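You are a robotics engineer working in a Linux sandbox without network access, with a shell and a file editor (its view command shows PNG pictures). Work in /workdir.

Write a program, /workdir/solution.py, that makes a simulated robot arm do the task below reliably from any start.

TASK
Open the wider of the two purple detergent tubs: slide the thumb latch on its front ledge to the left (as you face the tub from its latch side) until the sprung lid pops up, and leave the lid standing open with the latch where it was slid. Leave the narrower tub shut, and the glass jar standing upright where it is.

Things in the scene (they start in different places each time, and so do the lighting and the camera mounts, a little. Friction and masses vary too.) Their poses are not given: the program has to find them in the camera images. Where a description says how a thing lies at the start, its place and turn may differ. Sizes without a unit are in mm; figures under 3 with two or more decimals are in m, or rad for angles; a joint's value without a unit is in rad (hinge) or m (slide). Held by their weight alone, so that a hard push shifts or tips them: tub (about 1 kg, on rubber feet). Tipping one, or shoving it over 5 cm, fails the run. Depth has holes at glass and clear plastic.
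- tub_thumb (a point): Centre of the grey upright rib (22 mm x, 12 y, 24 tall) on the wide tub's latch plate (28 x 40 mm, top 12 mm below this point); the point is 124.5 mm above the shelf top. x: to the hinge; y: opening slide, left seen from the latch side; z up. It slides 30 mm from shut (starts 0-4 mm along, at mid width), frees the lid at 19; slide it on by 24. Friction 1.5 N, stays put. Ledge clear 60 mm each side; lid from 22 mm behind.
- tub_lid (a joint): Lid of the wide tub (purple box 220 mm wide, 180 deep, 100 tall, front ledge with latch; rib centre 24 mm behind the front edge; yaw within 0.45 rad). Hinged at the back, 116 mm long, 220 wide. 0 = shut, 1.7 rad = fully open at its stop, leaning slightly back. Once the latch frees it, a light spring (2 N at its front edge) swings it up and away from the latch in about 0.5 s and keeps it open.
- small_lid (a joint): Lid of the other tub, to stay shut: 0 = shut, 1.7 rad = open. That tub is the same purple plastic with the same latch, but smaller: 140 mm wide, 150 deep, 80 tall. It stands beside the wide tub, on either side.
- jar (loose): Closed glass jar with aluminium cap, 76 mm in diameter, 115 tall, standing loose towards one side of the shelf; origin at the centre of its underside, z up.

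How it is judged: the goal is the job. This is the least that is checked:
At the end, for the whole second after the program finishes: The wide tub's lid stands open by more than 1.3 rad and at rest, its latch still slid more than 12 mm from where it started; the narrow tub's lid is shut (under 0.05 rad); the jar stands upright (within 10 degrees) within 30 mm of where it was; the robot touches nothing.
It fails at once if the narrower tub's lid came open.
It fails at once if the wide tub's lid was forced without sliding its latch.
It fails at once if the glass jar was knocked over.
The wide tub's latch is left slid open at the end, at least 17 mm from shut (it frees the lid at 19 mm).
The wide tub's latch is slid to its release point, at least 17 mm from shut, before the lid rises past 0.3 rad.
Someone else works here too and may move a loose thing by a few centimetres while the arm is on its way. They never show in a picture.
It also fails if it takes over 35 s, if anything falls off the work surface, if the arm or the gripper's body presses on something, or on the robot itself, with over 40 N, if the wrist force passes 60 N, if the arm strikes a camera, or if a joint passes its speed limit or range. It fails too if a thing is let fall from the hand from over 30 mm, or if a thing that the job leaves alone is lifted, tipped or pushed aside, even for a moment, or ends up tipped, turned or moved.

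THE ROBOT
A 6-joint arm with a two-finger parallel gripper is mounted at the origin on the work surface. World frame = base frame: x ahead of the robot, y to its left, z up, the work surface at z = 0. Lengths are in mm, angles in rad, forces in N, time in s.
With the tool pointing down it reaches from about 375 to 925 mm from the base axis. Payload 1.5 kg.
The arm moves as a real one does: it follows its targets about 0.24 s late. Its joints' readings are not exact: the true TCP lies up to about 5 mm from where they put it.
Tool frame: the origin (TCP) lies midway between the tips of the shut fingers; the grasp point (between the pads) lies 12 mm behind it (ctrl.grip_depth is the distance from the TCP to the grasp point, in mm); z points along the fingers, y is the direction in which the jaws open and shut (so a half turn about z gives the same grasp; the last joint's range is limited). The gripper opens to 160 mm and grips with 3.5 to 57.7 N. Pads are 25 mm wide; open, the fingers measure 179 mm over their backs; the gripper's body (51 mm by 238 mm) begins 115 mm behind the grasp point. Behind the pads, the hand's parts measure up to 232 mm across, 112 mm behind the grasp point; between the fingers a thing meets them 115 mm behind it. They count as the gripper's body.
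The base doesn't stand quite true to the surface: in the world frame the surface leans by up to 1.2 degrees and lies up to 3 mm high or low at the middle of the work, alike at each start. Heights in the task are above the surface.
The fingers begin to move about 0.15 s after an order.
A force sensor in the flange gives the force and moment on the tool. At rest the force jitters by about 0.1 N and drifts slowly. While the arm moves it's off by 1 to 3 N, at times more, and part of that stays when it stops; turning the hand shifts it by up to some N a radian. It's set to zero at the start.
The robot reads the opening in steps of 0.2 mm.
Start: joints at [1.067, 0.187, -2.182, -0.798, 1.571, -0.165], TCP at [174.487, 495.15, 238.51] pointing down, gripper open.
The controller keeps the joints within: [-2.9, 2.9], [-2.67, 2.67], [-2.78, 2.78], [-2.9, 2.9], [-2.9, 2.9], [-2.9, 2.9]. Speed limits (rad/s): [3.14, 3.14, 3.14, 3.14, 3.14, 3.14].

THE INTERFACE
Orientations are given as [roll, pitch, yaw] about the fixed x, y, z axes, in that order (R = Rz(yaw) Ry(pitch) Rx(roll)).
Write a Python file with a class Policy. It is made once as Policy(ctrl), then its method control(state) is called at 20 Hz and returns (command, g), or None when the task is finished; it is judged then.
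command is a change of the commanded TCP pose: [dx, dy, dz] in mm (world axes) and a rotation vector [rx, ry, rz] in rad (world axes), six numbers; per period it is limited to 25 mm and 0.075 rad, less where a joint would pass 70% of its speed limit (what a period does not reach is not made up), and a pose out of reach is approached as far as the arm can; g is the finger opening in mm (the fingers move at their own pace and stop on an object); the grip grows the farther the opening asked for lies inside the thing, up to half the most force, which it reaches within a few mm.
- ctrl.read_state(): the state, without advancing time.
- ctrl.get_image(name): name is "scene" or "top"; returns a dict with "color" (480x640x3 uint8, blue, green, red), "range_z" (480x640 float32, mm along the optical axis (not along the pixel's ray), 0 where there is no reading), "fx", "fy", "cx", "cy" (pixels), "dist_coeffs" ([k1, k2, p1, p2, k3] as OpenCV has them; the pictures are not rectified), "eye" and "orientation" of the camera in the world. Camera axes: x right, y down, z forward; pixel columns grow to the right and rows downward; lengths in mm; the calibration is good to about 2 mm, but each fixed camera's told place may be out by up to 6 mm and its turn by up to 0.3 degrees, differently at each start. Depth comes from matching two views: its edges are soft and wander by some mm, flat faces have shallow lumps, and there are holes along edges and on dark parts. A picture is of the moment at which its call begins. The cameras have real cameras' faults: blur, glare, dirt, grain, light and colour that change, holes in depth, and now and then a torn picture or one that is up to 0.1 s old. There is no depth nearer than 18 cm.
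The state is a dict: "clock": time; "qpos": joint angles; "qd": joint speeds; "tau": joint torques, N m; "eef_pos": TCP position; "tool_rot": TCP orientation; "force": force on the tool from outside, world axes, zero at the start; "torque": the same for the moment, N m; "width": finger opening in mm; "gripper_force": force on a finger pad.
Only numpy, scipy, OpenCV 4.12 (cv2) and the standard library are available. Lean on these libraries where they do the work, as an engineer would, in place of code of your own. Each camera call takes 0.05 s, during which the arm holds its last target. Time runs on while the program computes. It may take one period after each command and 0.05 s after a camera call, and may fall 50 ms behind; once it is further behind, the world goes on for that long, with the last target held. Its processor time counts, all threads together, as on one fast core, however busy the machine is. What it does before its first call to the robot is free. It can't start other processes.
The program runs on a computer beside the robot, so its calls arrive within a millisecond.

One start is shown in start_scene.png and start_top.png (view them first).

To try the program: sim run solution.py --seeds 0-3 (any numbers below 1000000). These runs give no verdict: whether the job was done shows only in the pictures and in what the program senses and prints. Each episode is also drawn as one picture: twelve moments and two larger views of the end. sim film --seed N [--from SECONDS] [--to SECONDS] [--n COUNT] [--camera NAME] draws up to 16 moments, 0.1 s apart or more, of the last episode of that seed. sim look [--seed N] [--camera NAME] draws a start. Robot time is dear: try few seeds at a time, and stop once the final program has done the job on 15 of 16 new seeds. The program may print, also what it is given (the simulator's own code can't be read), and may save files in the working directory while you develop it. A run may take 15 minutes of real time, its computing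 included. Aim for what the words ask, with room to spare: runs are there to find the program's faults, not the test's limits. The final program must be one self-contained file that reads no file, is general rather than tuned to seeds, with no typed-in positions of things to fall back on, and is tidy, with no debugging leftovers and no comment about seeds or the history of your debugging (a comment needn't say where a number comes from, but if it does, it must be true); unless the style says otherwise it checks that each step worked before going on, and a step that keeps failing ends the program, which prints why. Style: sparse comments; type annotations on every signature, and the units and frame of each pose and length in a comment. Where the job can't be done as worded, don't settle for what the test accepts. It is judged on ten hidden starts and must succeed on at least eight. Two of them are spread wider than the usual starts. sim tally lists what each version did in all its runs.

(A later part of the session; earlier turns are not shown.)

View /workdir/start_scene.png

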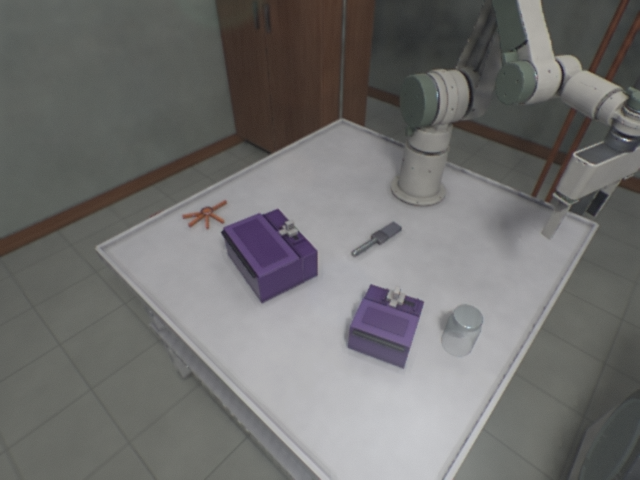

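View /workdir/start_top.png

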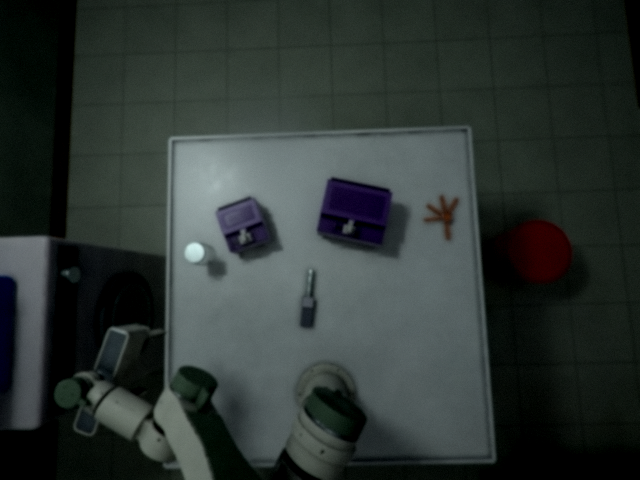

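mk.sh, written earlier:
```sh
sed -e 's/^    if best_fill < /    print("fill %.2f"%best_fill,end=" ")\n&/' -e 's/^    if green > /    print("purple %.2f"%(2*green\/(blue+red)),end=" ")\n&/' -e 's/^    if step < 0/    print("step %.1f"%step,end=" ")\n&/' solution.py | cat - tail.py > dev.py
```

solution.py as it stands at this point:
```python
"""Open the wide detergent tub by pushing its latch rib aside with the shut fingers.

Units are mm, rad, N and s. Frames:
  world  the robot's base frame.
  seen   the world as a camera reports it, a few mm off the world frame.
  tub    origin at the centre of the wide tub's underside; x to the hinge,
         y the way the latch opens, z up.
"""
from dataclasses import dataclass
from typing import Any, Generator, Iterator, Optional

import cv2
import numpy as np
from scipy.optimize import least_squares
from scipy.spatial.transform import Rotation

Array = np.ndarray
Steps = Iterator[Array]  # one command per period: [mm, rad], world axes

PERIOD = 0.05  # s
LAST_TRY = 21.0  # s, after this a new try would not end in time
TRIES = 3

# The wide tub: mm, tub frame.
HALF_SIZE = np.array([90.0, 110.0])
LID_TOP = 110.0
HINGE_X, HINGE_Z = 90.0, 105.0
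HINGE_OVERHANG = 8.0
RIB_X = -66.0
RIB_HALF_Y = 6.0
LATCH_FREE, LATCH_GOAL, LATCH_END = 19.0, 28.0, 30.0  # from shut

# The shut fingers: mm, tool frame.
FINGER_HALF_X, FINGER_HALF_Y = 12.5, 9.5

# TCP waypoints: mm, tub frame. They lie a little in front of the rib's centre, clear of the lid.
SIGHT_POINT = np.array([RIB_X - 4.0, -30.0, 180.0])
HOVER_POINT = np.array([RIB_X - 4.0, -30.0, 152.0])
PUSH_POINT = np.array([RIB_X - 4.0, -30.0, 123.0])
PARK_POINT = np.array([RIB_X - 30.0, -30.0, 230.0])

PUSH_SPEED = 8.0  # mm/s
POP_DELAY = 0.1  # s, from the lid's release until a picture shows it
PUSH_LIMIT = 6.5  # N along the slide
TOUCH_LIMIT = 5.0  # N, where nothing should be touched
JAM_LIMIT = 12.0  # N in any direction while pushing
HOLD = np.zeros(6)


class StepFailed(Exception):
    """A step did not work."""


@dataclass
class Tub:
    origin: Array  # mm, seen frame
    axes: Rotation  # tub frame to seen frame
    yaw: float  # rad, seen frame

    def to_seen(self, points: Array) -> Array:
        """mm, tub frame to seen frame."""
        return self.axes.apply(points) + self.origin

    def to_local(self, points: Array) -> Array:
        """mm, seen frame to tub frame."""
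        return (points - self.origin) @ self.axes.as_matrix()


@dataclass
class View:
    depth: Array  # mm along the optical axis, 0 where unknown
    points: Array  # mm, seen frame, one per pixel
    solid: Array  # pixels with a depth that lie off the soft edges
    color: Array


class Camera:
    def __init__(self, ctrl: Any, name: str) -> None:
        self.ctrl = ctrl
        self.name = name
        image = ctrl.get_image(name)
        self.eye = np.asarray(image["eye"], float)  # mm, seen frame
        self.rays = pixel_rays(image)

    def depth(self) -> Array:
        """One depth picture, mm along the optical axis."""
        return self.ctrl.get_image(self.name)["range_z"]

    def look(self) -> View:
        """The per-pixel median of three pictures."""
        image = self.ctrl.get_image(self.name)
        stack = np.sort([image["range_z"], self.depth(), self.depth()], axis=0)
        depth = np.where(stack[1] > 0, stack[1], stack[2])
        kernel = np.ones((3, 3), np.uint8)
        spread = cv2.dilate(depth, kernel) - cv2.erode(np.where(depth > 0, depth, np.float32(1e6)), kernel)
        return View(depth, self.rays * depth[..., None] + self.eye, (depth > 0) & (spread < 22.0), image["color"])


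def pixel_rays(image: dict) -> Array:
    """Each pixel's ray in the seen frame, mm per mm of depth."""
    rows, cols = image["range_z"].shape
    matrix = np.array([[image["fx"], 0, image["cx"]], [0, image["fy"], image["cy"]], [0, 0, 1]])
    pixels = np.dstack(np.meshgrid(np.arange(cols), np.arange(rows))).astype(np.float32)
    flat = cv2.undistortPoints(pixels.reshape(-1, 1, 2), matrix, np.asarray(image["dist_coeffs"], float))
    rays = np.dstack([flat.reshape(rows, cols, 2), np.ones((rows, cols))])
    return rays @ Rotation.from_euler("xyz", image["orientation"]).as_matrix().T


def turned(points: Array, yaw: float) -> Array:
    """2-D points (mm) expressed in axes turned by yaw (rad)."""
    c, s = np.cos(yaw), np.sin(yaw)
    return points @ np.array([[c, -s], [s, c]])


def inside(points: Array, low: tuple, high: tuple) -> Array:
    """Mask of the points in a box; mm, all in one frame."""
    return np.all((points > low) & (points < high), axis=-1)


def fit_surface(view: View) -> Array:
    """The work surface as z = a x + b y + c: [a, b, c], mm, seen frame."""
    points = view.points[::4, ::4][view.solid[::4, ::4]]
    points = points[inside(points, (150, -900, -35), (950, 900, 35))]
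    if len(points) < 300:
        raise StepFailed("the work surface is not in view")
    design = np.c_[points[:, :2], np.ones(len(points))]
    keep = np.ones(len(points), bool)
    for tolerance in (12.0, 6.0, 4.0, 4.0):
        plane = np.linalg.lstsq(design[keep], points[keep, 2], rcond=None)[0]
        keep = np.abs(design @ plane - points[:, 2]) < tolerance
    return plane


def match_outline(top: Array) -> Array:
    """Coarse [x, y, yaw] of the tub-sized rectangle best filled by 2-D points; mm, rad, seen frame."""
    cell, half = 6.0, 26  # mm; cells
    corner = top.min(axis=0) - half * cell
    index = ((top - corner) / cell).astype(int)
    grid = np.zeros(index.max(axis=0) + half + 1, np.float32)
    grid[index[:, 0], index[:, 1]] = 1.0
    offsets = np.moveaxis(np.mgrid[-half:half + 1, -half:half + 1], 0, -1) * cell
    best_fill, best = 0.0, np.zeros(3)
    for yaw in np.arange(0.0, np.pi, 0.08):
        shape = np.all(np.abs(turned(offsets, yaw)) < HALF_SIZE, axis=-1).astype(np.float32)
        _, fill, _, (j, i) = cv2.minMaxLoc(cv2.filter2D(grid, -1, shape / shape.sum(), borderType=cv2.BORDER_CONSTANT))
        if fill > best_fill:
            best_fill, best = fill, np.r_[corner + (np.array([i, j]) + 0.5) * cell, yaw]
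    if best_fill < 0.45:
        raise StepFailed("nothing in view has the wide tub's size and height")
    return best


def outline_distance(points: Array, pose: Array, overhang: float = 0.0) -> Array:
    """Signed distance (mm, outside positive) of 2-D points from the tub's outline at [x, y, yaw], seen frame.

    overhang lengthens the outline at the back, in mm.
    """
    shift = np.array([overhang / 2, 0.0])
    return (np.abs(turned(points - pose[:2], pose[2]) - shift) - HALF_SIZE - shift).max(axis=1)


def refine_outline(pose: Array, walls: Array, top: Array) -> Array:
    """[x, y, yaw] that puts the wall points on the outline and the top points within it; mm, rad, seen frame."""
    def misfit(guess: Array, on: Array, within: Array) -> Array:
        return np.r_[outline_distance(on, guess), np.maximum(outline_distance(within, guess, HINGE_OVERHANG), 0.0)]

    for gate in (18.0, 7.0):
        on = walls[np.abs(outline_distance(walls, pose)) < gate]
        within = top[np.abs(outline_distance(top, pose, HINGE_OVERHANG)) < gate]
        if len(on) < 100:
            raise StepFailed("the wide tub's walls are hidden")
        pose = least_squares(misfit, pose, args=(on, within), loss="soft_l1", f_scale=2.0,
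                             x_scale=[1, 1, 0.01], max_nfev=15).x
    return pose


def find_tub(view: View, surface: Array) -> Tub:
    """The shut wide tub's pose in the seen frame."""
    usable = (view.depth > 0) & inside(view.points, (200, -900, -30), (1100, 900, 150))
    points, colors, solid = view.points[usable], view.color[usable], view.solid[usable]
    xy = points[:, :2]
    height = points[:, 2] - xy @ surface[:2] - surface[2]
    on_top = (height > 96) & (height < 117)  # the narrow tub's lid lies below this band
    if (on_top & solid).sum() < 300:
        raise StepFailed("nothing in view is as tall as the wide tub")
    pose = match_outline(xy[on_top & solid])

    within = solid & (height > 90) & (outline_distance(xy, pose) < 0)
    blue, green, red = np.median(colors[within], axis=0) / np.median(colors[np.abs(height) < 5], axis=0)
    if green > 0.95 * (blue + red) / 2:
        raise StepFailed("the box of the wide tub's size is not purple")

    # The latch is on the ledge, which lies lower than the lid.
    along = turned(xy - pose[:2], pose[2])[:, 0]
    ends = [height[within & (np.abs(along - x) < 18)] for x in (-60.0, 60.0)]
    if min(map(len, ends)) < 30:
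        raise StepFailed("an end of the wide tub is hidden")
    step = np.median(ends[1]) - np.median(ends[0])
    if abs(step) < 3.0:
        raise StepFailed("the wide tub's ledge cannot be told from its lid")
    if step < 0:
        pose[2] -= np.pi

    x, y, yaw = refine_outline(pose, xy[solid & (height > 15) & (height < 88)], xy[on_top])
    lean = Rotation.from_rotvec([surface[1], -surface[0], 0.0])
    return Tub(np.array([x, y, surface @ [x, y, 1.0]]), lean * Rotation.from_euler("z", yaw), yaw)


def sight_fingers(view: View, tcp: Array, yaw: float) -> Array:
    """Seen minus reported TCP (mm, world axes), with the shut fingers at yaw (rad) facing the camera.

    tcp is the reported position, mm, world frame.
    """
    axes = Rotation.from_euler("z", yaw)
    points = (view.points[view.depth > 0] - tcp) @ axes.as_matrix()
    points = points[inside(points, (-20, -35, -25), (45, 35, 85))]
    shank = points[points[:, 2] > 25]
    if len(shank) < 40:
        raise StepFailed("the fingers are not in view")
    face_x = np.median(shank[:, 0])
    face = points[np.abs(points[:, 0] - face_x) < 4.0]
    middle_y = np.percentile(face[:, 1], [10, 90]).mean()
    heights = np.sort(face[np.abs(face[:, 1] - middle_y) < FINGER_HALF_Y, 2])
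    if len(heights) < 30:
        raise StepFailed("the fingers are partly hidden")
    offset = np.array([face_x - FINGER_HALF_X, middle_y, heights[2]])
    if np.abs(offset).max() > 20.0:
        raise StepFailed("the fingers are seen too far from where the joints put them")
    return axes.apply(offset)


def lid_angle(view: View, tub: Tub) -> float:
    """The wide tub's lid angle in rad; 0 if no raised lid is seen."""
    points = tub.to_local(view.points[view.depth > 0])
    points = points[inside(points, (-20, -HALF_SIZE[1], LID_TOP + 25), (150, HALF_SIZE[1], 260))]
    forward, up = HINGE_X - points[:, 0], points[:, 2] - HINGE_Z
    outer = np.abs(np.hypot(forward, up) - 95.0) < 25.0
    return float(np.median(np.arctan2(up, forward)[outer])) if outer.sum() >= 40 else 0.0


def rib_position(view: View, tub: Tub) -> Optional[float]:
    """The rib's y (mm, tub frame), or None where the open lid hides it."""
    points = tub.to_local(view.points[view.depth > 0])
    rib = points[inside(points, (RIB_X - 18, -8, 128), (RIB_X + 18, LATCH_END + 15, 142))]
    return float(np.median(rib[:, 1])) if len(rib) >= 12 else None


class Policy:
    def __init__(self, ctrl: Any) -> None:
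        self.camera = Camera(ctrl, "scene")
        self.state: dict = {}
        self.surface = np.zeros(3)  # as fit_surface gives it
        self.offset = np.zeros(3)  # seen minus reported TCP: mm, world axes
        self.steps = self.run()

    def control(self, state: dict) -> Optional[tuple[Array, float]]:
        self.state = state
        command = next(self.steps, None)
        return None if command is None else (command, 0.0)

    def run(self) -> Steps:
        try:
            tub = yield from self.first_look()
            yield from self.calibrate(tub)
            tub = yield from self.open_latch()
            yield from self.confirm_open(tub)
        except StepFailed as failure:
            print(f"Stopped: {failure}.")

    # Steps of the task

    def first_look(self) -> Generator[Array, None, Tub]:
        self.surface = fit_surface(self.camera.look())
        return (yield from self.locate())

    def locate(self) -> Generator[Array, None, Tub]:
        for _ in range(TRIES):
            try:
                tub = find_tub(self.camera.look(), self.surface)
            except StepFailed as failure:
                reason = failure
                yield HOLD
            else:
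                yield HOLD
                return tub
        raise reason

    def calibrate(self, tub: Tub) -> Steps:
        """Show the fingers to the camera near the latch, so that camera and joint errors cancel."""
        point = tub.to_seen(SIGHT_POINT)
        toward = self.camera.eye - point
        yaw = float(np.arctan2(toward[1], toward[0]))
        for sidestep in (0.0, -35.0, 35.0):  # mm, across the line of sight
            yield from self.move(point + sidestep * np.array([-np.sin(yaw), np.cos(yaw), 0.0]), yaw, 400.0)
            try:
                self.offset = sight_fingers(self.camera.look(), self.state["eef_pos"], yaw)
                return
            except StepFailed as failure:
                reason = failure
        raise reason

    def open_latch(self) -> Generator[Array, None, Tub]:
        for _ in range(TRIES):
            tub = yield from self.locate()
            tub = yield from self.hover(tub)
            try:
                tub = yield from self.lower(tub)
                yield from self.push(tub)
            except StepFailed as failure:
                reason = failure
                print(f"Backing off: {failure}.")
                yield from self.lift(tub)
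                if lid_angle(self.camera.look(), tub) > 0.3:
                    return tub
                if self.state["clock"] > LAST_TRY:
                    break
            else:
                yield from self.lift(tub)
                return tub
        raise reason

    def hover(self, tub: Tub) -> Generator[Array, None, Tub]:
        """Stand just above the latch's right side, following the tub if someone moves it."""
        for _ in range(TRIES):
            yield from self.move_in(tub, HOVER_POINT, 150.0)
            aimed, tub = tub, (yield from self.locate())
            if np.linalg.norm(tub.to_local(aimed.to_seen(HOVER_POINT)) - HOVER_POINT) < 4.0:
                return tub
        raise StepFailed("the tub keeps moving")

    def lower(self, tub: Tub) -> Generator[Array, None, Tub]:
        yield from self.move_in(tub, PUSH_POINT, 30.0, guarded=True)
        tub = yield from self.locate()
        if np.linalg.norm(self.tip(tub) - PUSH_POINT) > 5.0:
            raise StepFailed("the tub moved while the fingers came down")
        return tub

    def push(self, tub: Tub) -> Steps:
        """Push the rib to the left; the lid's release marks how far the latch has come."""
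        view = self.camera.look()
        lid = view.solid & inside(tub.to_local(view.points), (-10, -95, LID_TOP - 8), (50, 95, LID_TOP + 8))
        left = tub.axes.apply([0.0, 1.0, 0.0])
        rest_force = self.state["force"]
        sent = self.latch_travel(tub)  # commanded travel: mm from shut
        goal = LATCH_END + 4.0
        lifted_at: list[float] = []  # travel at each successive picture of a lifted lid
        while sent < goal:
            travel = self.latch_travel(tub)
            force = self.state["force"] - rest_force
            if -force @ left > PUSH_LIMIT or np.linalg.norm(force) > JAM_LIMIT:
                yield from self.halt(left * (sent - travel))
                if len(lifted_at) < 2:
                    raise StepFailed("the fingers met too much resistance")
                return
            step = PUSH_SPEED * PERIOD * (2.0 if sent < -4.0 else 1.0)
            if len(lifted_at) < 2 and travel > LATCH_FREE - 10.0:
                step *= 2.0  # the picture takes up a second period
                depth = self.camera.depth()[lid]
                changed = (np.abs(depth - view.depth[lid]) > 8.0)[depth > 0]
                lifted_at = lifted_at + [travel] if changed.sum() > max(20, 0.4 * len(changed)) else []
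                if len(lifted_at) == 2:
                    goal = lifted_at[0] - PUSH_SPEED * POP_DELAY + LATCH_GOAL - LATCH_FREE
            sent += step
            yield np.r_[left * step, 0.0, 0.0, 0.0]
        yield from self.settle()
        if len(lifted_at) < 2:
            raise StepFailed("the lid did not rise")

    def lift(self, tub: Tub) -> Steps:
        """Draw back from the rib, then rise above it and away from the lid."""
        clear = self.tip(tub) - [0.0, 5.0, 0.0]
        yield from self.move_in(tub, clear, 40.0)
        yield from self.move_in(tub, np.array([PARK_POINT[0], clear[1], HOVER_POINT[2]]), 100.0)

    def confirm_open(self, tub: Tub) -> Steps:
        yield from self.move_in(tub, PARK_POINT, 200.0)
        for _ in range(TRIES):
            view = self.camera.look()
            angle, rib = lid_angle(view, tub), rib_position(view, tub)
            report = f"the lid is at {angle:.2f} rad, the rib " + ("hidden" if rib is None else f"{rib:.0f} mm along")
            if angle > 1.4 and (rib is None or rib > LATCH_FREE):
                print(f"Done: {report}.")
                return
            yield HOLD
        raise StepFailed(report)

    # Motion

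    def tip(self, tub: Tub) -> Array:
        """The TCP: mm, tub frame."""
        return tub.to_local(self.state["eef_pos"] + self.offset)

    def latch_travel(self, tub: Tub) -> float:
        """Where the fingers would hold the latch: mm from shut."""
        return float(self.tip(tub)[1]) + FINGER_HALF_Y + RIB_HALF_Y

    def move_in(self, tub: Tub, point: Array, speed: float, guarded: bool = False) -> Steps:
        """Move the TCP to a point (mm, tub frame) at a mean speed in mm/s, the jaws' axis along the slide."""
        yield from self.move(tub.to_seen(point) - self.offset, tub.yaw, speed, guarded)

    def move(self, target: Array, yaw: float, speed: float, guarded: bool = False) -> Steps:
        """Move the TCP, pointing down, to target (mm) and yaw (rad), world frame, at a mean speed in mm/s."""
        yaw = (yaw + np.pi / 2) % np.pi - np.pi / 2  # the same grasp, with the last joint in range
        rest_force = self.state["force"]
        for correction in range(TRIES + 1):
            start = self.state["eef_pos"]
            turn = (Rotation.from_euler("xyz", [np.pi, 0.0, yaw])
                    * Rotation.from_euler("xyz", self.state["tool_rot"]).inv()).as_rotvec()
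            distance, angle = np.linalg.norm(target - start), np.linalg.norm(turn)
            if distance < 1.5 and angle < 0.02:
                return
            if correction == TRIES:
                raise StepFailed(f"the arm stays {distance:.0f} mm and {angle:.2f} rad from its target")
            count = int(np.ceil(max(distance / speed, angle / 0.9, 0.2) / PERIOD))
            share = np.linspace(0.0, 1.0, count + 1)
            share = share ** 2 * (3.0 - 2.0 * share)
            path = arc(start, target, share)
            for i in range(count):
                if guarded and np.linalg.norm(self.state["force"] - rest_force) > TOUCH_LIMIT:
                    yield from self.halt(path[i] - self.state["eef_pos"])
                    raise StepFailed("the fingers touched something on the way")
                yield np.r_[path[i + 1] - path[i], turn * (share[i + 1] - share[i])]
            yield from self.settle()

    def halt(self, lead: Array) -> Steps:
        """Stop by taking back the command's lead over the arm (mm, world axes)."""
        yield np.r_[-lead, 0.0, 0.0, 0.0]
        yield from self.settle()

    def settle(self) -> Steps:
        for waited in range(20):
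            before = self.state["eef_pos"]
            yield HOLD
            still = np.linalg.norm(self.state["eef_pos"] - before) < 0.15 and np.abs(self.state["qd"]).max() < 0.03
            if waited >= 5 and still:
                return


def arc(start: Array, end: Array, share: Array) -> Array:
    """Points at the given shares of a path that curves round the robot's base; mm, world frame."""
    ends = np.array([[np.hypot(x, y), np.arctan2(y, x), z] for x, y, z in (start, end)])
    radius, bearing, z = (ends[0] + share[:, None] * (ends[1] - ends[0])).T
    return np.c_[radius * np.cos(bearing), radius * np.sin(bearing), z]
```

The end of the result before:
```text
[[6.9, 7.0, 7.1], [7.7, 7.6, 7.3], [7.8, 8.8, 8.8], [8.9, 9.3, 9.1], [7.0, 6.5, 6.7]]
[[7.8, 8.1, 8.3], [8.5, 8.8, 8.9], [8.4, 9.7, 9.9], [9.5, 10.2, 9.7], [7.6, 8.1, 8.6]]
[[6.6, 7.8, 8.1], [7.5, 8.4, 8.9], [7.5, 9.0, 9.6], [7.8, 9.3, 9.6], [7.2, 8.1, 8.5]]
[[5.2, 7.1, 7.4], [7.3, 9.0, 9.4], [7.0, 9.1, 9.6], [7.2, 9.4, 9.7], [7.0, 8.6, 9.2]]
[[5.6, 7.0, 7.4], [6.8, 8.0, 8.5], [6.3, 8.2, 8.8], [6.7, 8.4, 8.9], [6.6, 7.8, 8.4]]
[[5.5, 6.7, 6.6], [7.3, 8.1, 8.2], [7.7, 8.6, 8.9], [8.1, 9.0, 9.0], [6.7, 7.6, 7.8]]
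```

```bash
cd /workdir; python3 - <<'E'
s=open('solution.py').read()
def rep(a,b):
    global s
    assert s.count(a)==1,a
    s=s.replace(a,b)
rep("""    along = turned(xy - pose[:2], pose[2])[:, 0]
    ends = [height[within & (np.abs(along - x) < 18)] for x in (-60.0, 60.0)]
""","""    along, across = turned(xy - pose[:2], pose[2]).T
    ends = [height[within & (np.abs(along - x) < 18) & (np.abs(across) > 35)] for x in (-56.0, 56.0)]
""")
rep("abs(step) < 3.0","abs(step) < 2.5")
rep('''            report = f"the lid is at {angle:.2f} rad, the rib " + ("hidden" if rib is None else f"{rib:.0f} mm along")
''','''            latch = "hidden" if rib is None else f"{rib:.0f} mm left of centre"
            report = f"the lid is seen at {angle:.2f} rad, the latch's rib {latch}"
''')
rep("view = self.camera.look()\n        lid =","view = self.camera.look()\n        lid =")
open('solution.py','w').write(s)
E
sh mk.sh; cat >> dev.py <<'E'
_Q=Policy
class Policy(_Q):
    n=0
    def calibrate(s,t):
        yield from super().calibrate(t); s.good=s.offset.copy(); s.offset=s.offset+t.axes.apply([28,0,0])
    def lift(s,t):
        yield from super().lift(t); s.offset=s.good
E
sim run dev.py --seeds 13; cat solution.py
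```

```text
seed 13: ran (29.04 s, 0.44 s of it while the program computed)
  peaks (forces smoothed over 0.04 s; joint_speed as a share of its limit): {'wrist_N': 3.82, 'joint_speed': 0.37}; upsets: ['tub was moved 32 mm at 2.0 s']
  printed:
    fill 0.92 purple 0.65 step 7.6 0.5 tub [ 479.6 -140.5   -3.8] -0.008
    offset [-4.   2.7  4.6]
    fill 0.92 purple 0.64 step 6.2 5.0 tub [ 461.7 -168.2   -4.1] -0.015
    fill 0.91 purple 0.64 step 7.0 6.7 tub [ 462.  -167.9   -4.1] -0.018
    fill 0.91 purple 0.64 step 6.8 8.3 tub [ 462.1 -167.6   -4.1] -0.019
    Backing off: the lid did not rise.
    fill 0.90 purple 0.64 step 7.7 16.3 tub [ 461.9 -168.1   -4.1] -0.015
    fill 0.91 purple 0.64 step 7.4 17.7 tub [ 461.7 -167.9   -4.1] -0.016
    fill 0.91 purple 0.64 step 6.5 19.3 tub [ 461.8 -168.3   -4.1] -0.01
    24.2 lifted [17.2 18.2] goal 25.4 end 25.7 tip [-70.1  10.2 123. ]
    Done: the lid is seen at 1.75 rad, the latch's rib 30 mm left of centre.
    file run_11051_4984
seed 13 drawn, picture: /workdir/pics/film_17_13.png
1 run
"""Open the wide detergent tub by pushing its latch rib aside with the shut fingers.

Units are mm, rad, N and s. Frames:
  world  the robot's base frame.
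  seen   the world as a camera reports it, a few mm off the world frame.
  tub    origin at the centre of the wide tub's underside; x to the hinge,
         y the way the latch opens, z up.
"""
from dataclasses import dataclass
from typing import Any, Generator, Iterator, Optional

import cv2
import numpy as np
from scipy.optimize import least_squares
from scipy.spatial.transform import Rotation

Array = np.ndarray
Steps = Iterator[Array]  # one command per period: [mm, rad], world axes

PERIOD = 0.05  # s
LAST_TRY = 21.0  # s, after this a new try would not end in time
TRIES = 3

# The wide tub: mm, tub frame.
HALF_SIZE = np.array([90.0, 110.0])
LID_TOP = 110.0
HINGE_X, HINGE_Z = 90.0, 105.0
HINGE_OVERHANG = 8.0
RIB_X = -66.0
RIB_HALF_Y = 6.0
LATCH_FREE, LATCH_GOAL, LATCH_END = 19.0, 28.0, 30.0  # from shut

# The shut fingers: mm, tool frame.
FINGER_HALF_X, FINGER_HALF_Y = 12.5, 9.5

# TCP waypoints: mm, tub frame. They lie a little in front of the rib's centre, clear of the lid.
SIGHT_POINT = np.array([RIB_X - 4.0, -30.0, 180.0])
HOVER_POINT = np.array([RIB_X - 4.0, -30.0, 152.0])
PUSH_POINT = np.array([RIB_X - 4.0, -30.0, 123.0])
PARK_POINT = np.array([RIB_X - 30.0, -30.0, 230.0])

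PUSH_SPEED = 8.0  # mm/s
POP_DELAY = 0.1  # s, from the lid's release until a picture shows it
PUSH_LIMIT = 6.5  # N along the slide
TOUCH_LIMIT = 5.0  # N, where nothing should be touched
JAM_LIMIT = 12.0  # N in any direction while pushing
HOLD = np.zeros(6)


class StepFailed(Exception):
    """A step did not work."""


@dataclass
class Tub:
    origin: Array  # mm, seen frame
    axes: Rotation  # tub frame to seen frame
    yaw: float  # rad, seen frame

    def to_seen(self, points: Array) -> Array:
        """mm, tub frame to seen frame."""
        return self.axes.apply(points) + self.origin

    def to_local(self, points: Array) -> Array:
        """mm, seen frame to tub frame."""
        return (points - self.origin) @ self.axes.as_matrix()


@dataclass
class View:
    depth: Array  # mm along the optical axis, 0 where unknown
    points: Array  # mm, seen frame, one per pixel
    solid: Array  # pixels with a depth that lie off the soft edges
    color: Array


class Camera:
    def __init__(self, ctrl: Any, name: str) -> None:
        self.ctrl = ctrl
        self.name = name
        image = ctrl.get_image(name)
        self.eye = np.asarray(image["eye"], float)  # mm, seen frame
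        self.rays = pixel_rays(image)

    def depth(self) -> Array:
        """One depth picture, mm along the optical axis."""
        return self.ctrl.get_image(self.name)["range_z"]

    def look(self) -> View:
        """The per-pixel median of three pictures."""
        image = self.ctrl.get_image(self.name)
        stack = np.sort([image["range_z"], self.depth(), self.depth()], axis=0)
        depth = np.where(stack[1] > 0, stack[1], stack[2])
        kernel = np.ones((3, 3), np.uint8)
        spread = cv2.dilate(depth, kernel) - cv2.erode(np.where(depth > 0, depth, np.float32(1e6)), kernel)
        return View(depth, self.rays * depth[..., None] + self.eye, (depth > 0) & (spread < 22.0), image["color"])


def pixel_rays(image: dict) -> Array:
    """Each pixel's ray in the seen frame, mm per mm of depth."""
    rows, cols = image["range_z"].shape
    matrix = np.array([[image["fx"], 0, image["cx"]], [0, image["fy"], image["cy"]], [0, 0, 1]])
    pixels = np.dstack(np.meshgrid(np.arange(cols), np.arange(rows))).astype(np.float32)
    flat = cv2.undistortPoints(pixels.reshape(-1, 1, 2), matrix, np.asarray(image["dist_coeffs"], float))
    rays = np.dstack([flat.reshape(rows, cols, 2), np.ones((rows, cols))])
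    return rays @ Rotation.from_euler("xyz", image["orientation"]).as_matrix().T


def turned(points: Array, yaw: float) -> Array:
    """2-D points (mm) expressed in axes turned by yaw (rad)."""
    c, s = np.cos(yaw), np.sin(yaw)
    return points @ np.array([[c, -s], [s, c]])


def inside(points: Array, low: tuple, high: tuple) -> Array:
    """Mask of the points in a box; mm, all in one frame."""
    return np.all((points > low) & (points < high), axis=-1)


def fit_surface(view: View) -> Array:
    """The work surface as z = a x + b y + c: [a, b, c], mm, seen frame."""
    points = view.points[::4, ::4][view.solid[::4, ::4]]
    points = points[inside(points, (150, -900, -35), (950, 900, 35))]
    if len(points) < 300:
        raise StepFailed("the work surface is not in view")
    design = np.c_[points[:, :2], np.ones(len(points))]
    keep = np.ones(len(points), bool)
    for tolerance in (12.0, 6.0, 4.0, 4.0):
        plane = np.linalg.lstsq(design[keep], points[keep, 2], rcond=None)[0]
        keep = np.abs(design @ plane - points[:, 2]) < tolerance
    return plane


def match_outline(top: Array) -> Array:
    """Coarse [x, y, yaw] of the tub-sized rectangle best filled by 2-D points; mm, rad, seen frame."""
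    cell, half = 6.0, 26  # mm; cells
    corner = top.min(axis=0) - half * cell
    index = ((top - corner) / cell).astype(int)
    grid = np.zeros(index.max(axis=0) + half + 1, np.float32)
    grid[index[:, 0], index[:, 1]] = 1.0
    offsets = np.moveaxis(np.mgrid[-half:half + 1, -half:half + 1], 0, -1) * cell
    best_fill, best = 0.0, np.zeros(3)
    for yaw in np.arange(0.0, np.pi, 0.08):
        shape = np.all(np.abs(turned(offsets, yaw)) < HALF_SIZE, axis=-1).astype(np.float32)
        _, fill, _, (j, i) = cv2.minMaxLoc(cv2.filter2D(grid, -1, shape / shape.sum(), borderType=cv2.BORDER_CONSTANT))
        if fill > best_fill:
            best_fill, best = fill, np.r_[corner + (np.array([i, j]) + 0.5) * cell, yaw]
    if best_fill < 0.45:
        raise StepFailed("nothing in view has the wide tub's size and height")
    return best


def outline_distance(points: Array, pose: Array, overhang: float = 0.0) -> Array:
    """Signed distance (mm, outside positive) of 2-D points from the tub's outline at [x, y, yaw], seen frame.

    overhang lengthens the outline at the back, in mm.
    """
    shift = np.array([overhang / 2, 0.0])
    return (np.abs(turned(points - pose[:2], pose[2]) - shift) - HALF_SIZE - shift).max(axis=1)


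def refine_outline(pose: Array, walls: Array, top: Array) -> Array:
    """[x, y, yaw] that puts the wall points on the outline and the top points within it; mm, rad, seen frame."""
    def misfit(guess: Array, on: Array, within: Array) -> Array:
        return np.r_[outline_distance(on, guess), np.maximum(outline_distance(within, guess, HINGE_OVERHANG), 0.0)]

    for gate in (18.0, 7.0):
        on = walls[np.abs(outline_distance(walls, pose)) < gate]
        within = top[np.abs(outline_distance(top, pose, HINGE_OVERHANG)) < gate]
        if len(on) < 100:
            raise StepFailed("the wide tub's walls are hidden")
        pose = least_squares(misfit, pose, args=(on, within), loss="soft_l1", f_scale=2.0,
                             x_scale=[1, 1, 0.01], max_nfev=15).x
    return pose


def find_tub(view: View, surface: Array) -> Tub:
    """The shut wide tub's pose in the seen frame."""
    usable = (view.depth > 0) & inside(view.points, (200, -900, -30), (1100, 900, 150))
    points, colors, solid = view.points[usable], view.color[usable], view.solid[usable]
    xy = points[:, :2]
    height = points[:, 2] - xy @ surface[:2] - surface[2]
    on_top = (height > 96) & (height < 117)  # the narrow tub's lid lies below this band
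    if (on_top & solid).sum() < 300:
        raise StepFailed("nothing in view is as tall as the wide tub")
    pose = match_outline(xy[on_top & solid])

    within = solid & (height > 90) & (outline_distance(xy, pose) < 0)
    blue, green, red = np.median(colors[within], axis=0) / np.median(colors[np.abs(height) < 5], axis=0)
    if green > 0.95 * (blue + red) / 2:
        raise StepFailed("the box of the wide tub's size is not purple")

    # The latch is on the ledge, which lies lower than the lid.
    along, across = turned(xy - pose[:2], pose[2]).T
    ends = [height[within & (np.abs(along - x) < 18) & (np.abs(across) > 35)] for x in (-56.0, 56.0)]
    if min(map(len, ends)) < 30:
        raise StepFailed("an end of the wide tub is hidden")
    step = np.median(ends[1]) - np.median(ends[0])
    if abs(step) < 2.5:
        raise StepFailed("the wide tub's ledge cannot be told from its lid")
    if step < 0:
        pose[2] -= np.pi

    x, y, yaw = refine_outline(pose, xy[solid & (height > 15) & (height < 88)], xy[on_top])
    lean = Rotation.from_rotvec([surface[1], -surface[0], 0.0])
    return Tub(np.array([x, y, surface @ [x, y, 1.0]]), lean * Rotation.from_euler("z", yaw), yaw)


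def sight_fingers(view: View, tcp: Array, yaw: float) -> Array:
    """Seen minus reported TCP (mm, world axes), with the shut fingers at yaw (rad) facing the camera.

    tcp is the reported position, mm, world frame.
    """
    axes = Rotation.from_euler("z", yaw)
    points = (view.points[view.depth > 0] - tcp) @ axes.as_matrix()
    points = points[inside(points, (-20, -35, -25), (45, 35, 85))]
    shank = points[points[:, 2] > 25]
    if len(shank) < 40:
        raise StepFailed("the fingers are not in view")
    face_x = np.median(shank[:, 0])
    face = points[np.abs(points[:, 0] - face_x) < 4.0]
    middle_y = np.percentile(face[:, 1], [10, 90]).mean()
    heights = np.sort(face[np.abs(face[:, 1] - middle_y) < FINGER_HALF_Y, 2])
    if len(heights) < 30:
        raise StepFailed("the fingers are partly hidden")
    offset = np.array([face_x - FINGER_HALF_X, middle_y, heights[2]])
    if np.abs(offset).max() > 20.0:
        raise StepFailed("the fingers are seen too far from where the joints put them")
    return axes.apply(offset)


def lid_angle(view: View, tub: Tub) -> float:
    """The wide tub's lid angle in rad; 0 if no raised lid is seen."""
    points = tub.to_local(view.points[view.depth > 0])
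    points = points[inside(points, (-20, -HALF_SIZE[1], LID_TOP + 25), (150, HALF_SIZE[1], 260))]
    forward, up = HINGE_X - points[:, 0], points[:, 2] - HINGE_Z
    outer = np.abs(np.hypot(forward, up) - 95.0) < 25.0
    return float(np.median(np.arctan2(up, forward)[outer])) if outer.sum() >= 40 else 0.0


def rib_position(view: View, tub: Tub) -> Optional[float]:
    """The rib's y (mm, tub frame), or None where the open lid hides it."""
    points = tub.to_local(view.points[view.depth > 0])
    rib = points[inside(points, (RIB_X - 18, -8, 128), (RIB_X + 18, LATCH_END + 15, 142))]
    return float(np.median(rib[:, 1])) if len(rib) >= 12 else None


class Policy:
    def __init__(self, ctrl: Any) -> None:
        self.camera = Camera(ctrl, "scene")
        self.state: dict = {}
        self.surface = np.zeros(3)  # as fit_surface gives it
        self.offset = np.zeros(3)  # seen minus reported TCP: mm, world axes
        self.steps = self.run()

    def control(self, state: dict) -> Optional[tuple[Array, float]]:
        self.state = state
        command = next(self.steps, None)
        return None if command is None else (command, 0.0)

    def run(self) -> Steps:
        try:
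            tub = yield from self.first_look()
            yield from self.calibrate(tub)
            tub = yield from self.open_latch()
            yield from self.confirm_open(tub)
        except StepFailed as failure:
            print(f"Stopped: {failure}.")

    # Steps of the task

    def first_look(self) -> Generator[Array, None, Tub]:
        self.surface = fit_surface(self.camera.look())
        return (yield from self.locate())

    def locate(self) -> Generator[Array, None, Tub]:
        for _ in range(TRIES):
            try:
                tub = find_tub(self.camera.look(), self.surface)
            except StepFailed as failure:
                reason = failure
                yield HOLD
            else:
                yield HOLD
                return tub
        raise reason

    def calibrate(self, tub: Tub) -> Steps:
        """Show the fingers to the camera near the latch, so that camera and joint errors cancel."""
        point = tub.to_seen(SIGHT_POINT)
        toward = self.camera.eye - point
        yaw = float(np.arctan2(toward[1], toward[0]))
        for sidestep in (0.0, -35.0, 35.0):  # mm, across the line of sight
            yield from self.move(point + sidestep * np.array([-np.sin(yaw), np.cos(yaw), 0.0]), yaw, 400.0)
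            try:
                self.offset = sight_fingers(self.camera.look(), self.state["eef_pos"], yaw)
                return
            except StepFailed as failure:
                reason = failure
        raise reason

    def open_latch(self) -> Generator[Array, None, Tub]:
        for _ in range(TRIES):
            tub = yield from self.locate()
            tub = yield from self.hover(tub)
            try:
                tub = yield from self.lower(tub)
                yield from self.push(tub)
            except StepFailed as failure:
                reason = failure
                print(f"Backing off: {failure}.")
                yield from self.lift(tub)
                if lid_angle(self.camera.look(), tub) > 0.3:
                    return tub
                if self.state["clock"] > LAST_TRY:
                    break
            else:
                yield from self.lift(tub)
                return tub
        raise reason

    def hover(self, tub: Tub) -> Generator[Array, None, Tub]:
        """Stand just above the latch's right side, following the tub if someone moves it."""
        for _ in range(TRIES):
            yield from self.move_in(tub, HOVER_POINT, 150.0)
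            aimed, tub = tub, (yield from self.locate())
            if np.linalg.norm(tub.to_local(aimed.to_seen(HOVER_POINT)) - HOVER_POINT) < 4.0:
                return tub
        raise StepFailed("the tub keeps moving")

    def lower(self, tub: Tub) -> Generator[Array, None, Tub]:
        yield from self.move_in(tub, PUSH_POINT, 30.0, guarded=True)
        tub = yield from self.locate()
        if np.linalg.norm(self.tip(tub) - PUSH_POINT) > 5.0:
            raise StepFailed("the tub moved while the fingers came down")
        return tub

    def push(self, tub: Tub) -> Steps:
        """Push the rib to the left; the lid's release marks how far the latch has come."""
        view = self.camera.look()
        lid = view.solid & inside(tub.to_local(view.points), (-10, -95, LID_TOP - 8), (50, 95, LID_TOP + 8))
        left = tub.axes.apply([0.0, 1.0, 0.0])
        rest_force = self.state["force"]
        sent = self.latch_travel(tub)  # commanded travel: mm from shut
        goal = LATCH_END + 4.0
        lifted_at: list[float] = []  # travel at each successive picture of a lifted lid
        while sent < goal:
            travel = self.latch_travel(tub)
            force = self.state["force"] - rest_force
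            if -force @ left > PUSH_LIMIT or np.linalg.norm(force) > JAM_LIMIT:
                yield from self.halt(left * (sent - travel))
                if len(lifted_at) < 2:
                    raise StepFailed("the fingers met too much resistance")
                return
            step = PUSH_SPEED * PERIOD * (2.0 if sent < -4.0 else 1.0)
            if len(lifted_at) < 2 and travel > LATCH_FREE - 10.0:
                step *= 2.0  # the picture takes up a second period
                depth = self.camera.depth()[lid]
                changed = (np.abs(depth - view.depth[lid]) > 8.0)[depth > 0]
                lifted_at = lifted_at + [travel] if changed.sum() > max(20, 0.4 * len(changed)) else []
                if len(lifted_at) == 2:
                    goal = lifted_at[0] - PUSH_SPEED * POP_DELAY + LATCH_GOAL - LATCH_FREE
            sent += step
            yield np.r_[left * step, 0.0, 0.0, 0.0]
        yield from self.settle()
        if len(lifted_at) < 2:
            raise StepFailed("the lid did not rise")

    def lift(self, tub: Tub) -> Steps:
        """Draw back from the rib, then rise above it and away from the lid."""
        clear = self.tip(tub) - [0.0, 5.0, 0.0]
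        yield from self.move_in(tub, clear, 40.0)
        yield from self.move_in(tub, np.array([PARK_POINT[0], clear[1], HOVER_POINT[2]]), 100.0)

    def confirm_open(self, tub: Tub) -> Steps:
        yield from self.move_in(tub, PARK_POINT, 200.0)
        for _ in range(TRIES):
            view = self.camera.look()
            angle, rib = lid_angle(view, tub), rib_position(view, tub)
            latch = "hidden" if rib is None else f"{rib:.0f} mm left of centre"
            report = f"the lid is seen at {angle:.2f} rad, the latch's rib {latch}"
            if angle > 1.4 and (rib is None or rib > LATCH_FREE):
                print(f"Done: {report}.")
                return
            yield HOLD
        raise StepFailed(report)

    # Motion

    def tip(self, tub: Tub) -> Array:
        """The TCP: mm, tub frame."""
        return tub.to_local(self.state["eef_pos"] + self.offset)

    def latch_travel(self, tub: Tub) -> float:
        """Where the fingers would hold the latch: mm from shut."""
        return float(self.tip(tub)[1]) + FINGER_HALF_Y + RIB_HALF_Y

    def move_in(self, tub: Tub, point: Array, speed: float, guarded: bool = False) -> Steps:
        """Move the TCP to a point (mm, tub frame) at a mean speed in mm/s, the jaws' axis along the slide."""
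        yield from self.move(tub.to_seen(point) - self.offset, tub.yaw, speed, guarded)

    def move(self, target: Array, yaw: float, speed: float, guarded: bool = False) -> Steps:
        """Move the TCP, pointing down, to target (mm) and yaw (rad), world frame, at a mean speed in mm/s."""
        yaw = (yaw + np.pi / 2) % np.pi - np.pi / 2  # the same grasp, with the last joint in range
        rest_force = self.state["force"]
        for correction in range(TRIES + 1):
            start = self.state["eef_pos"]
            turn = (Rotation.from_euler("xyz", [np.pi, 0.0, yaw])
                    * Rotation.from_euler("xyz", self.state["tool_rot"]).inv()).as_rotvec()
            distance, angle = np.linalg.norm(target - start), np.linalg.norm(turn)
            if distance < 1.5 and angle < 0.02:
                return
            if correction == TRIES:
                raise StepFailed(f"the arm stays {distance:.0f} mm and {angle:.2f} rad from its target")
            count = int(np.ceil(max(distance / speed, angle / 0.9, 0.2) / PERIOD))
            share = np.linspace(0.0, 1.0, count + 1)
            share = share ** 2 * (3.0 - 2.0 * share)
            path = arc(start, target, share)
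            for i in range(count):
                if guarded and np.linalg.norm(self.state["force"] - rest_force) > TOUCH_LIMIT:
                    yield from self.halt(path[i] - self.state["eef_pos"])
                    raise StepFailed("the fingers touched something on the way")
                yield np.r_[path[i + 1] - path[i], turn * (share[i + 1] - share[i])]
            yield from self.settle()

    def halt(self, lead: Array) -> Steps:
        """Stop by taking back the command's lead over the arm (mm, world axes)."""
        yield np.r_[-lead, 0.0, 0.0, 0.0]
        yield from self.settle()

    def settle(self) -> Steps:
        for waited in range(20):
            before = self.state["eef_pos"]
            yield HOLD
            still = np.linalg.norm(self.state["eef_pos"] - before) < 0.15 and np.abs(self.state["qd"]).max() < 0.03
            if waited >= 5 and still:
                return


def arc(start: Array, end: Array, share: Array) -> Array:
    """Points at the given shares of a path that curves round the robot's base; mm, world frame."""
    ends = np.array([[np.hypot(x, y), np.arctan2(y, x), z] for x, y, z in (start, end)])
    radius, bearing, z = (ends[0] + share[:, None] * (ends[1] - ends[0])).T
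    return np.c_[radius * np.cos(bearing), radius * np.sin(bearing), z]
```

```bash
cd /workdir; sed -i 's/HOVER_POINT) < 4.0/HOVER_POINT) < 5.0/; s/PUSH_POINT) > 5.0/PUSH_POINT) > 6.0/; s/# TCP waypoints: mm, tub frame. They lie a little in front/# TCP waypoints: mm, tub frame. They lie in front/' solution.py; sim run solution.py --seeds 100-107
```

```text
seed 100: ran (15.86 s, 0.21 s of it while the program computed)
  peaks (forces smoothed over 0.04 s; joint_speed as a share of its limit): {'wrist_N': 3.76, 'joint_speed': 0.39}
  printed:
    Done: the lid is seen at 1.74 rad, the latch's rib 31 mm left of centre.
seed 101: ran (17.18 s, 0.23 s of it while the program computed)
  peaks (forces smoothed over 0.04 s; joint_speed as a share of its limit): {'wrist_N': 3.93, 'joint_speed': 0.3}
  printed:
    Done: the lid is seen at 1.75 rad, the latch's rib 30 mm left of centre.
seed 102: ran (15.17 s, 0.17 s of it while the program computed)
  peaks (forces smoothed over 0.04 s; joint_speed as a share of its limit): {'wrist_N': 3.96, 'joint_speed': 0.39}; upsets: ['tub was moved 26 mm at 1.3 s']
  printed:
    Done: the lid is seen at 1.74 rad, the latch's rib 30 mm left of centre.
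seed 103: ran (18.22 s, 0.23 s of it while the program computed)
  peaks (forces smoothed over 0.04 s; joint_speed as a share of its limit): {'wrist_N': 3.48, 'joint_speed': 0.4}; upsets: ['tub was moved 18 mm at 2.6 s']
  printed:
    Done: the lid is seen at 1.74 rad, the latch's rib 32 mm left of centre.
seed 104: ran (15.93 s, 0.23 s of it while the program computed)
  peaks (forces smoothed over 0.04 s; joint_speed as a share of its limit): {'wrist_N': 3.61, 'joint_speed': 0.33}
  printed:
    Done: the lid is seen at 1.74 rad, the latch's rib 30 mm left of centre.
seed 105: ran (15.83 s, 0.23 s of it while the program computed)
  peaks (forces smoothed over 0.04 s; joint_speed as a share of its limit): {'wrist_N': 2.95, 'joint_speed': 0.35}; upsets: ['tub was moved 29 mm at 2.7 s']
  printed:
    Done: the lid is seen at 1.75 rad, the latch's rib 31 mm left of centre.
seed 106: ran (17.04 s, 0.24 s of it while the program computed)
  peaks (forces smoothed over 0.04 s; joint_speed as a share of its limit): {'wrist_N': 3.22, 'joint_speed': 0.34}
  printed:
    Done: the lid is seen at 1.73 rad, the latch's rib 29 mm left of centre.
seed 107: ran (15.71 s, 0.21 s of it while the program computed)
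  peaks (forces smoothed over 0.04 s; joint_speed as a share of its limit): {'wrist_N': 2.97, 'joint_speed': 0.33}
  printed:
    Done: the lid is seen at 1.75 rad, the latch's rib 29 mm left of centre.
seed 100 drawn, picture: /workdir/pics/film_25_100.png
seed 101 drawn, picture: /workdir/pics/film_25_101.png
seed 102 drawn, picture: /workdir/pics/film_25_102.png
seed 103 drawn, picture: /workdir/pics/film_25_103.png
seed 104 drawn, picture: /workdir/pics/film_25_104.png
seed 105 drawn, picture: /workdir/pics/film_25_105.png
seed 106 drawn, picture: /workdir/pics/film_25_106.png
seed 107 drawn, picture: /workdir/pics/film_25_107.png
8 run
```

```bash
cd /workdir; sim run solution.py --seeds 108-115 | grep -v drawn; sim tally; python3 - <<'E'
import cv2,glob,numpy as np
fs=sorted(glob.glob('pics/film_*_1[01][0-9].png'),key=lambda f:f[-7:])
ims=[cv2.resize(cv2.imread(f)[675:,600:][60:400,60:540],None,fx=1,fy=1) for f in fs];print(len(ims))
cv2.imwrite('v.png',np.vstack([np.hstack(ims[i:i+4]) for i in range(0,16,4)]))
E
```

View /workdir/v.png

```text
seed 108: ran (16.64 s, 0.24 s of it while the program computed)
  peaks (forces smoothed over 0.04 s; joint_speed as a share of its limit): {'wrist_N': 3.42, 'joint_speed': 0.37}; upsets: ['tub was moved 27 mm at 1.8 s']
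  printed:
    Done: the lid is seen at 1.73 rad, the latch's rib 33 mm left of centre.
seed 109: ran (17.67 s, 0.23 s of it while the program computed)
  peaks (forces smoothed over 0.04 s; joint_speed as a share of its limit): {'wrist_N': 4.08, 'joint_speed': 0.4}
  printed:
    Done: the lid is seen at 1.74 rad, the latch's rib 31 mm left of centre.
seed 110: ran (17.02 s, 0.23 s of it while the program computed)
  peaks (forces smoothed over 0.04 s; joint_speed as a share of its limit): {'wrist_N': 3.5, 'joint_speed': 0.34}
  printed:
    Done: the lid is seen at 1.75 rad, the latch's rib 33 mm left of centre.
seed 111: ran (16.37 s, 0.23 s of it while the program computed)
  peaks (forces smoothed over 0.04 s; joint_speed as a share of its limit): {'wrist_N': 3.54, 'joint_speed': 0.4}
  printed:
    Done: the lid is seen at 1.74 rad, the latch's rib 33 mm left of centre.
seed 112: ran (16.02 s, 0.22 s of it while the program computed)
  peaks (forces smoothed over 0.04 s; joint_speed as a share of its limit): {'wrist_N': 3.26, 'joint_speed': 0.39}
  printed:
    Done: the lid is seen at 1.75 rad, the latch's rib 30 mm left of centre.
seed 113: ran (16.25 s, 0.2 s of it while the program computed)
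  peaks (forces smoothed over 0.04 s; joint_speed as a share of its limit): {'wrist_N': 2.96, 'joint_speed': 0.38}
  printed:
    Done: the lid is seen at 1.73 rad, the latch's rib 31 mm left of centre.
seed 114: ran (17.53 s, 0.23 s of it while the program computed)
  peaks (forces smoothed over 0.04 s; joint_speed as a share of its limit): {'wrist_N': 3.36, 'joint_speed': 0.36}
  printed:
    Done: the lid is seen at 1.74 rad, the latch's rib 31 mm left of centre.
seed 115: ran (18.12 s, 0.22 s of it while the program computed)
  peaks (forces smoothed over 0.04 s; joint_speed as a share of its limit): {'wrist_N': 3.8, 'joint_speed': 0.35}
  printed:
    Done: the lid is seen at 1.74 rad, the latch's rib 28 mm left of centre.
8 run
version 1, probe.py: 4 runs, on seeds 0-3; peak wrist force 0 N, highest fall 0 mm, largest shift of a thing to be left alone 0 mm
version 2, exp.py: 2 runs, on seeds 1-2; peak wrist force 5 N, highest fall 0 mm, largest shift of a thing to be left alone 0 mm
version 3, dev.py: 4 runs, on seeds 0-3; peak wrist force 4 N, highest fall 0 mm, largest shift of a thing to be left alone 0 mm
version 4, dev.py: 6 runs, on seeds 10-15; peak wrist force 4 N, highest fall 0 mm, largest shift of a thing to be left alone 0 mm
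version 5, dev.py: 1 runs, on seeds 13; peak wrist force 4 N, highest fall 0 mm, largest shift of a thing to be left alone 0 mm
version 6, solution.py as it stands: 16 runs, on seeds 100-115; peak wrist force 4 N, highest fall 0 mm, largest shift of a thing to be left alone 0 mm
16
```

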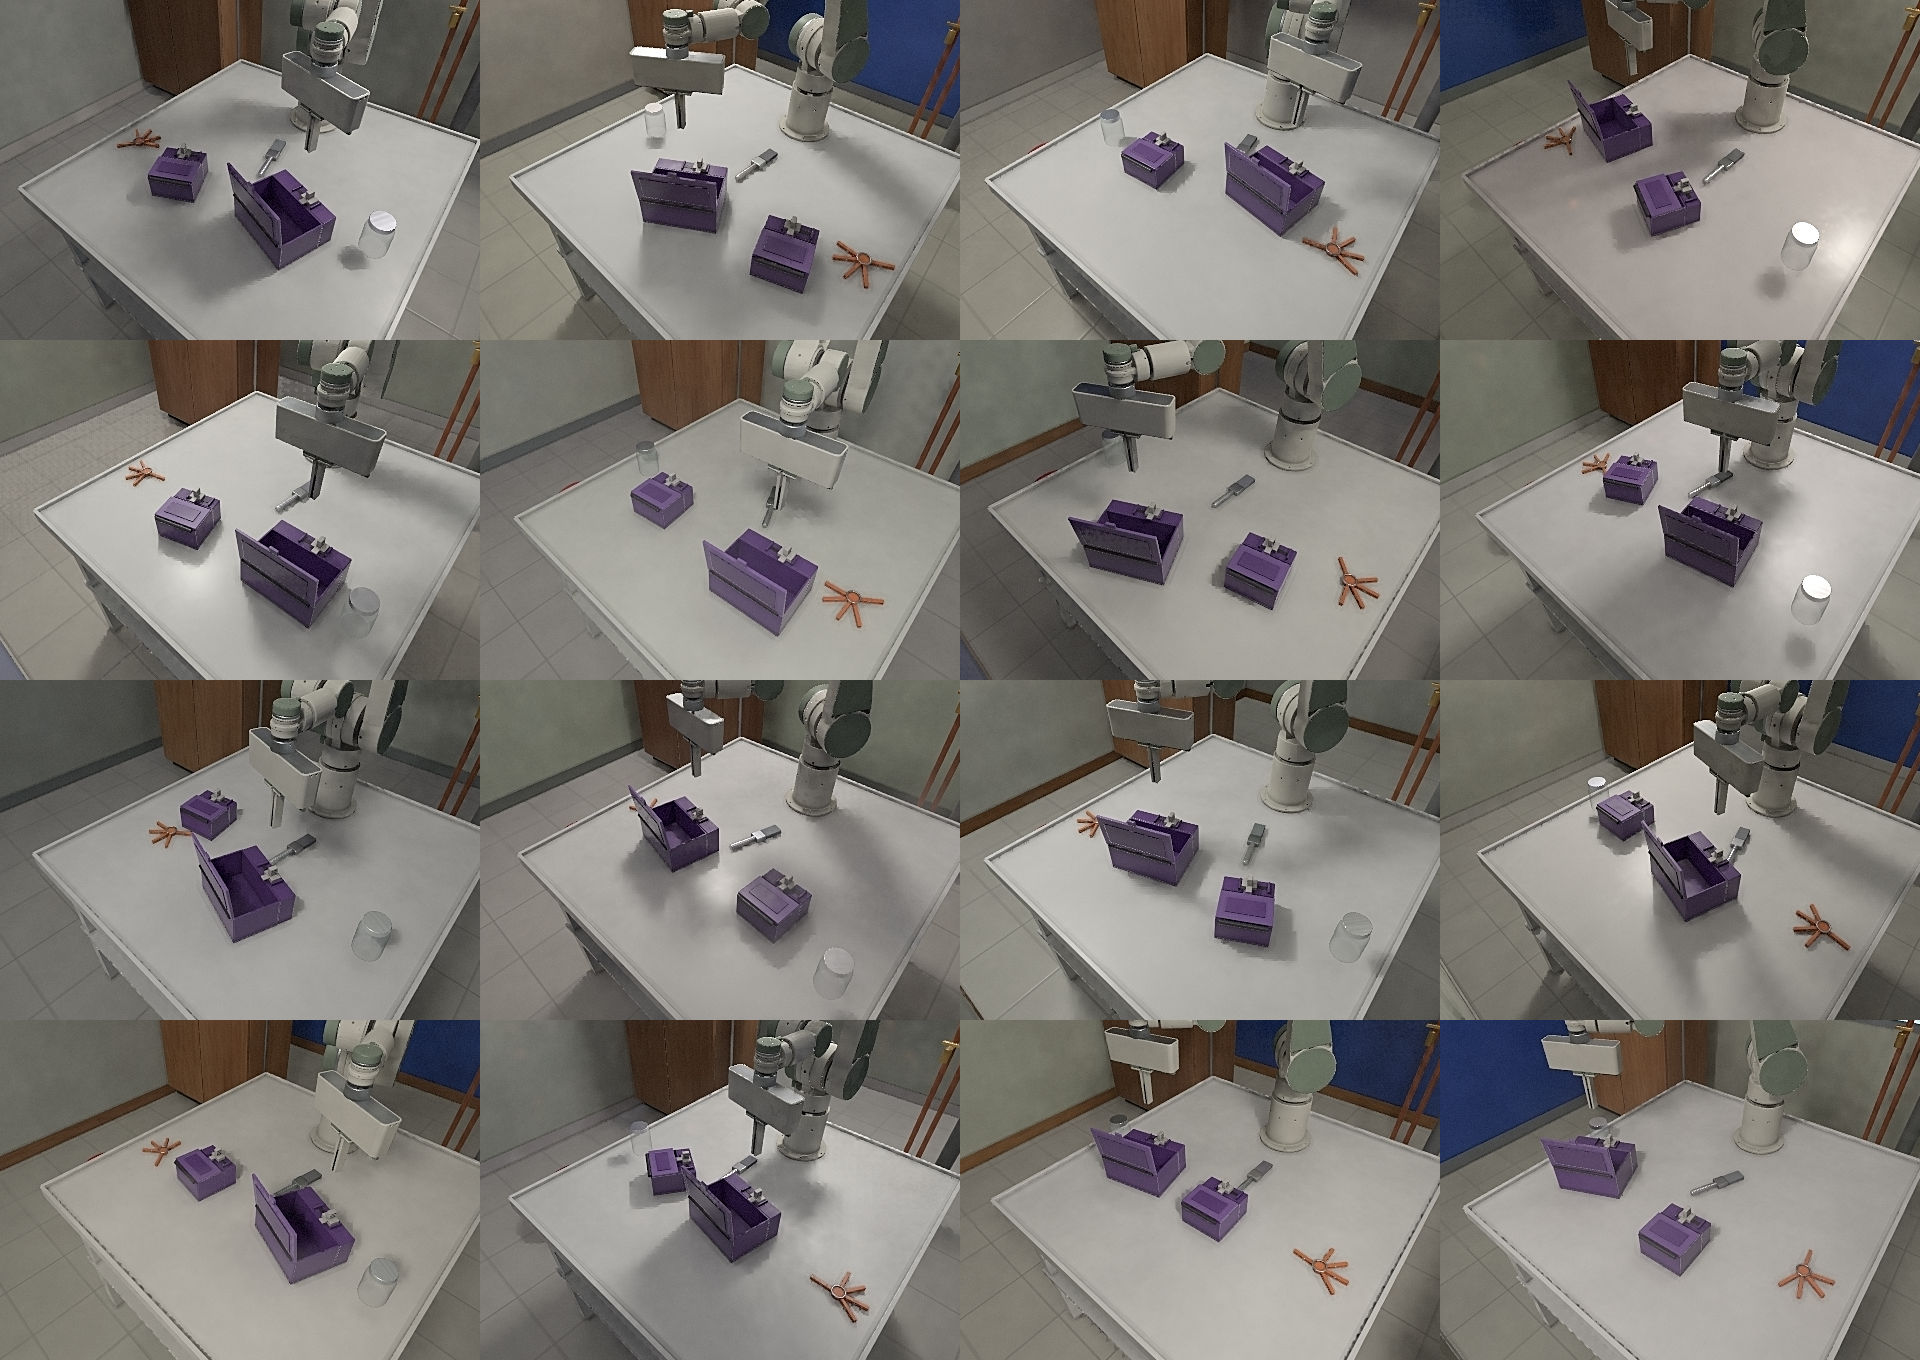

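```bash
cd /workdir; rm -rf data __pycache__ probe.py viz.py viz2.py perc.py exp.py rec.py v3.py v4.py v5.py off.py an.py st.py tail.py dev.py mk.sh v.png; ls; sim tally | tail -1
```

```text
pics
solution.py
start_scene.png
start_top.png
version 6, solution.py as it stands: 16 runs, on seeds 100-115; peak wrist force 4 N, highest fall 0 mm, largest shift of a thing to be left alone 0 mm
```

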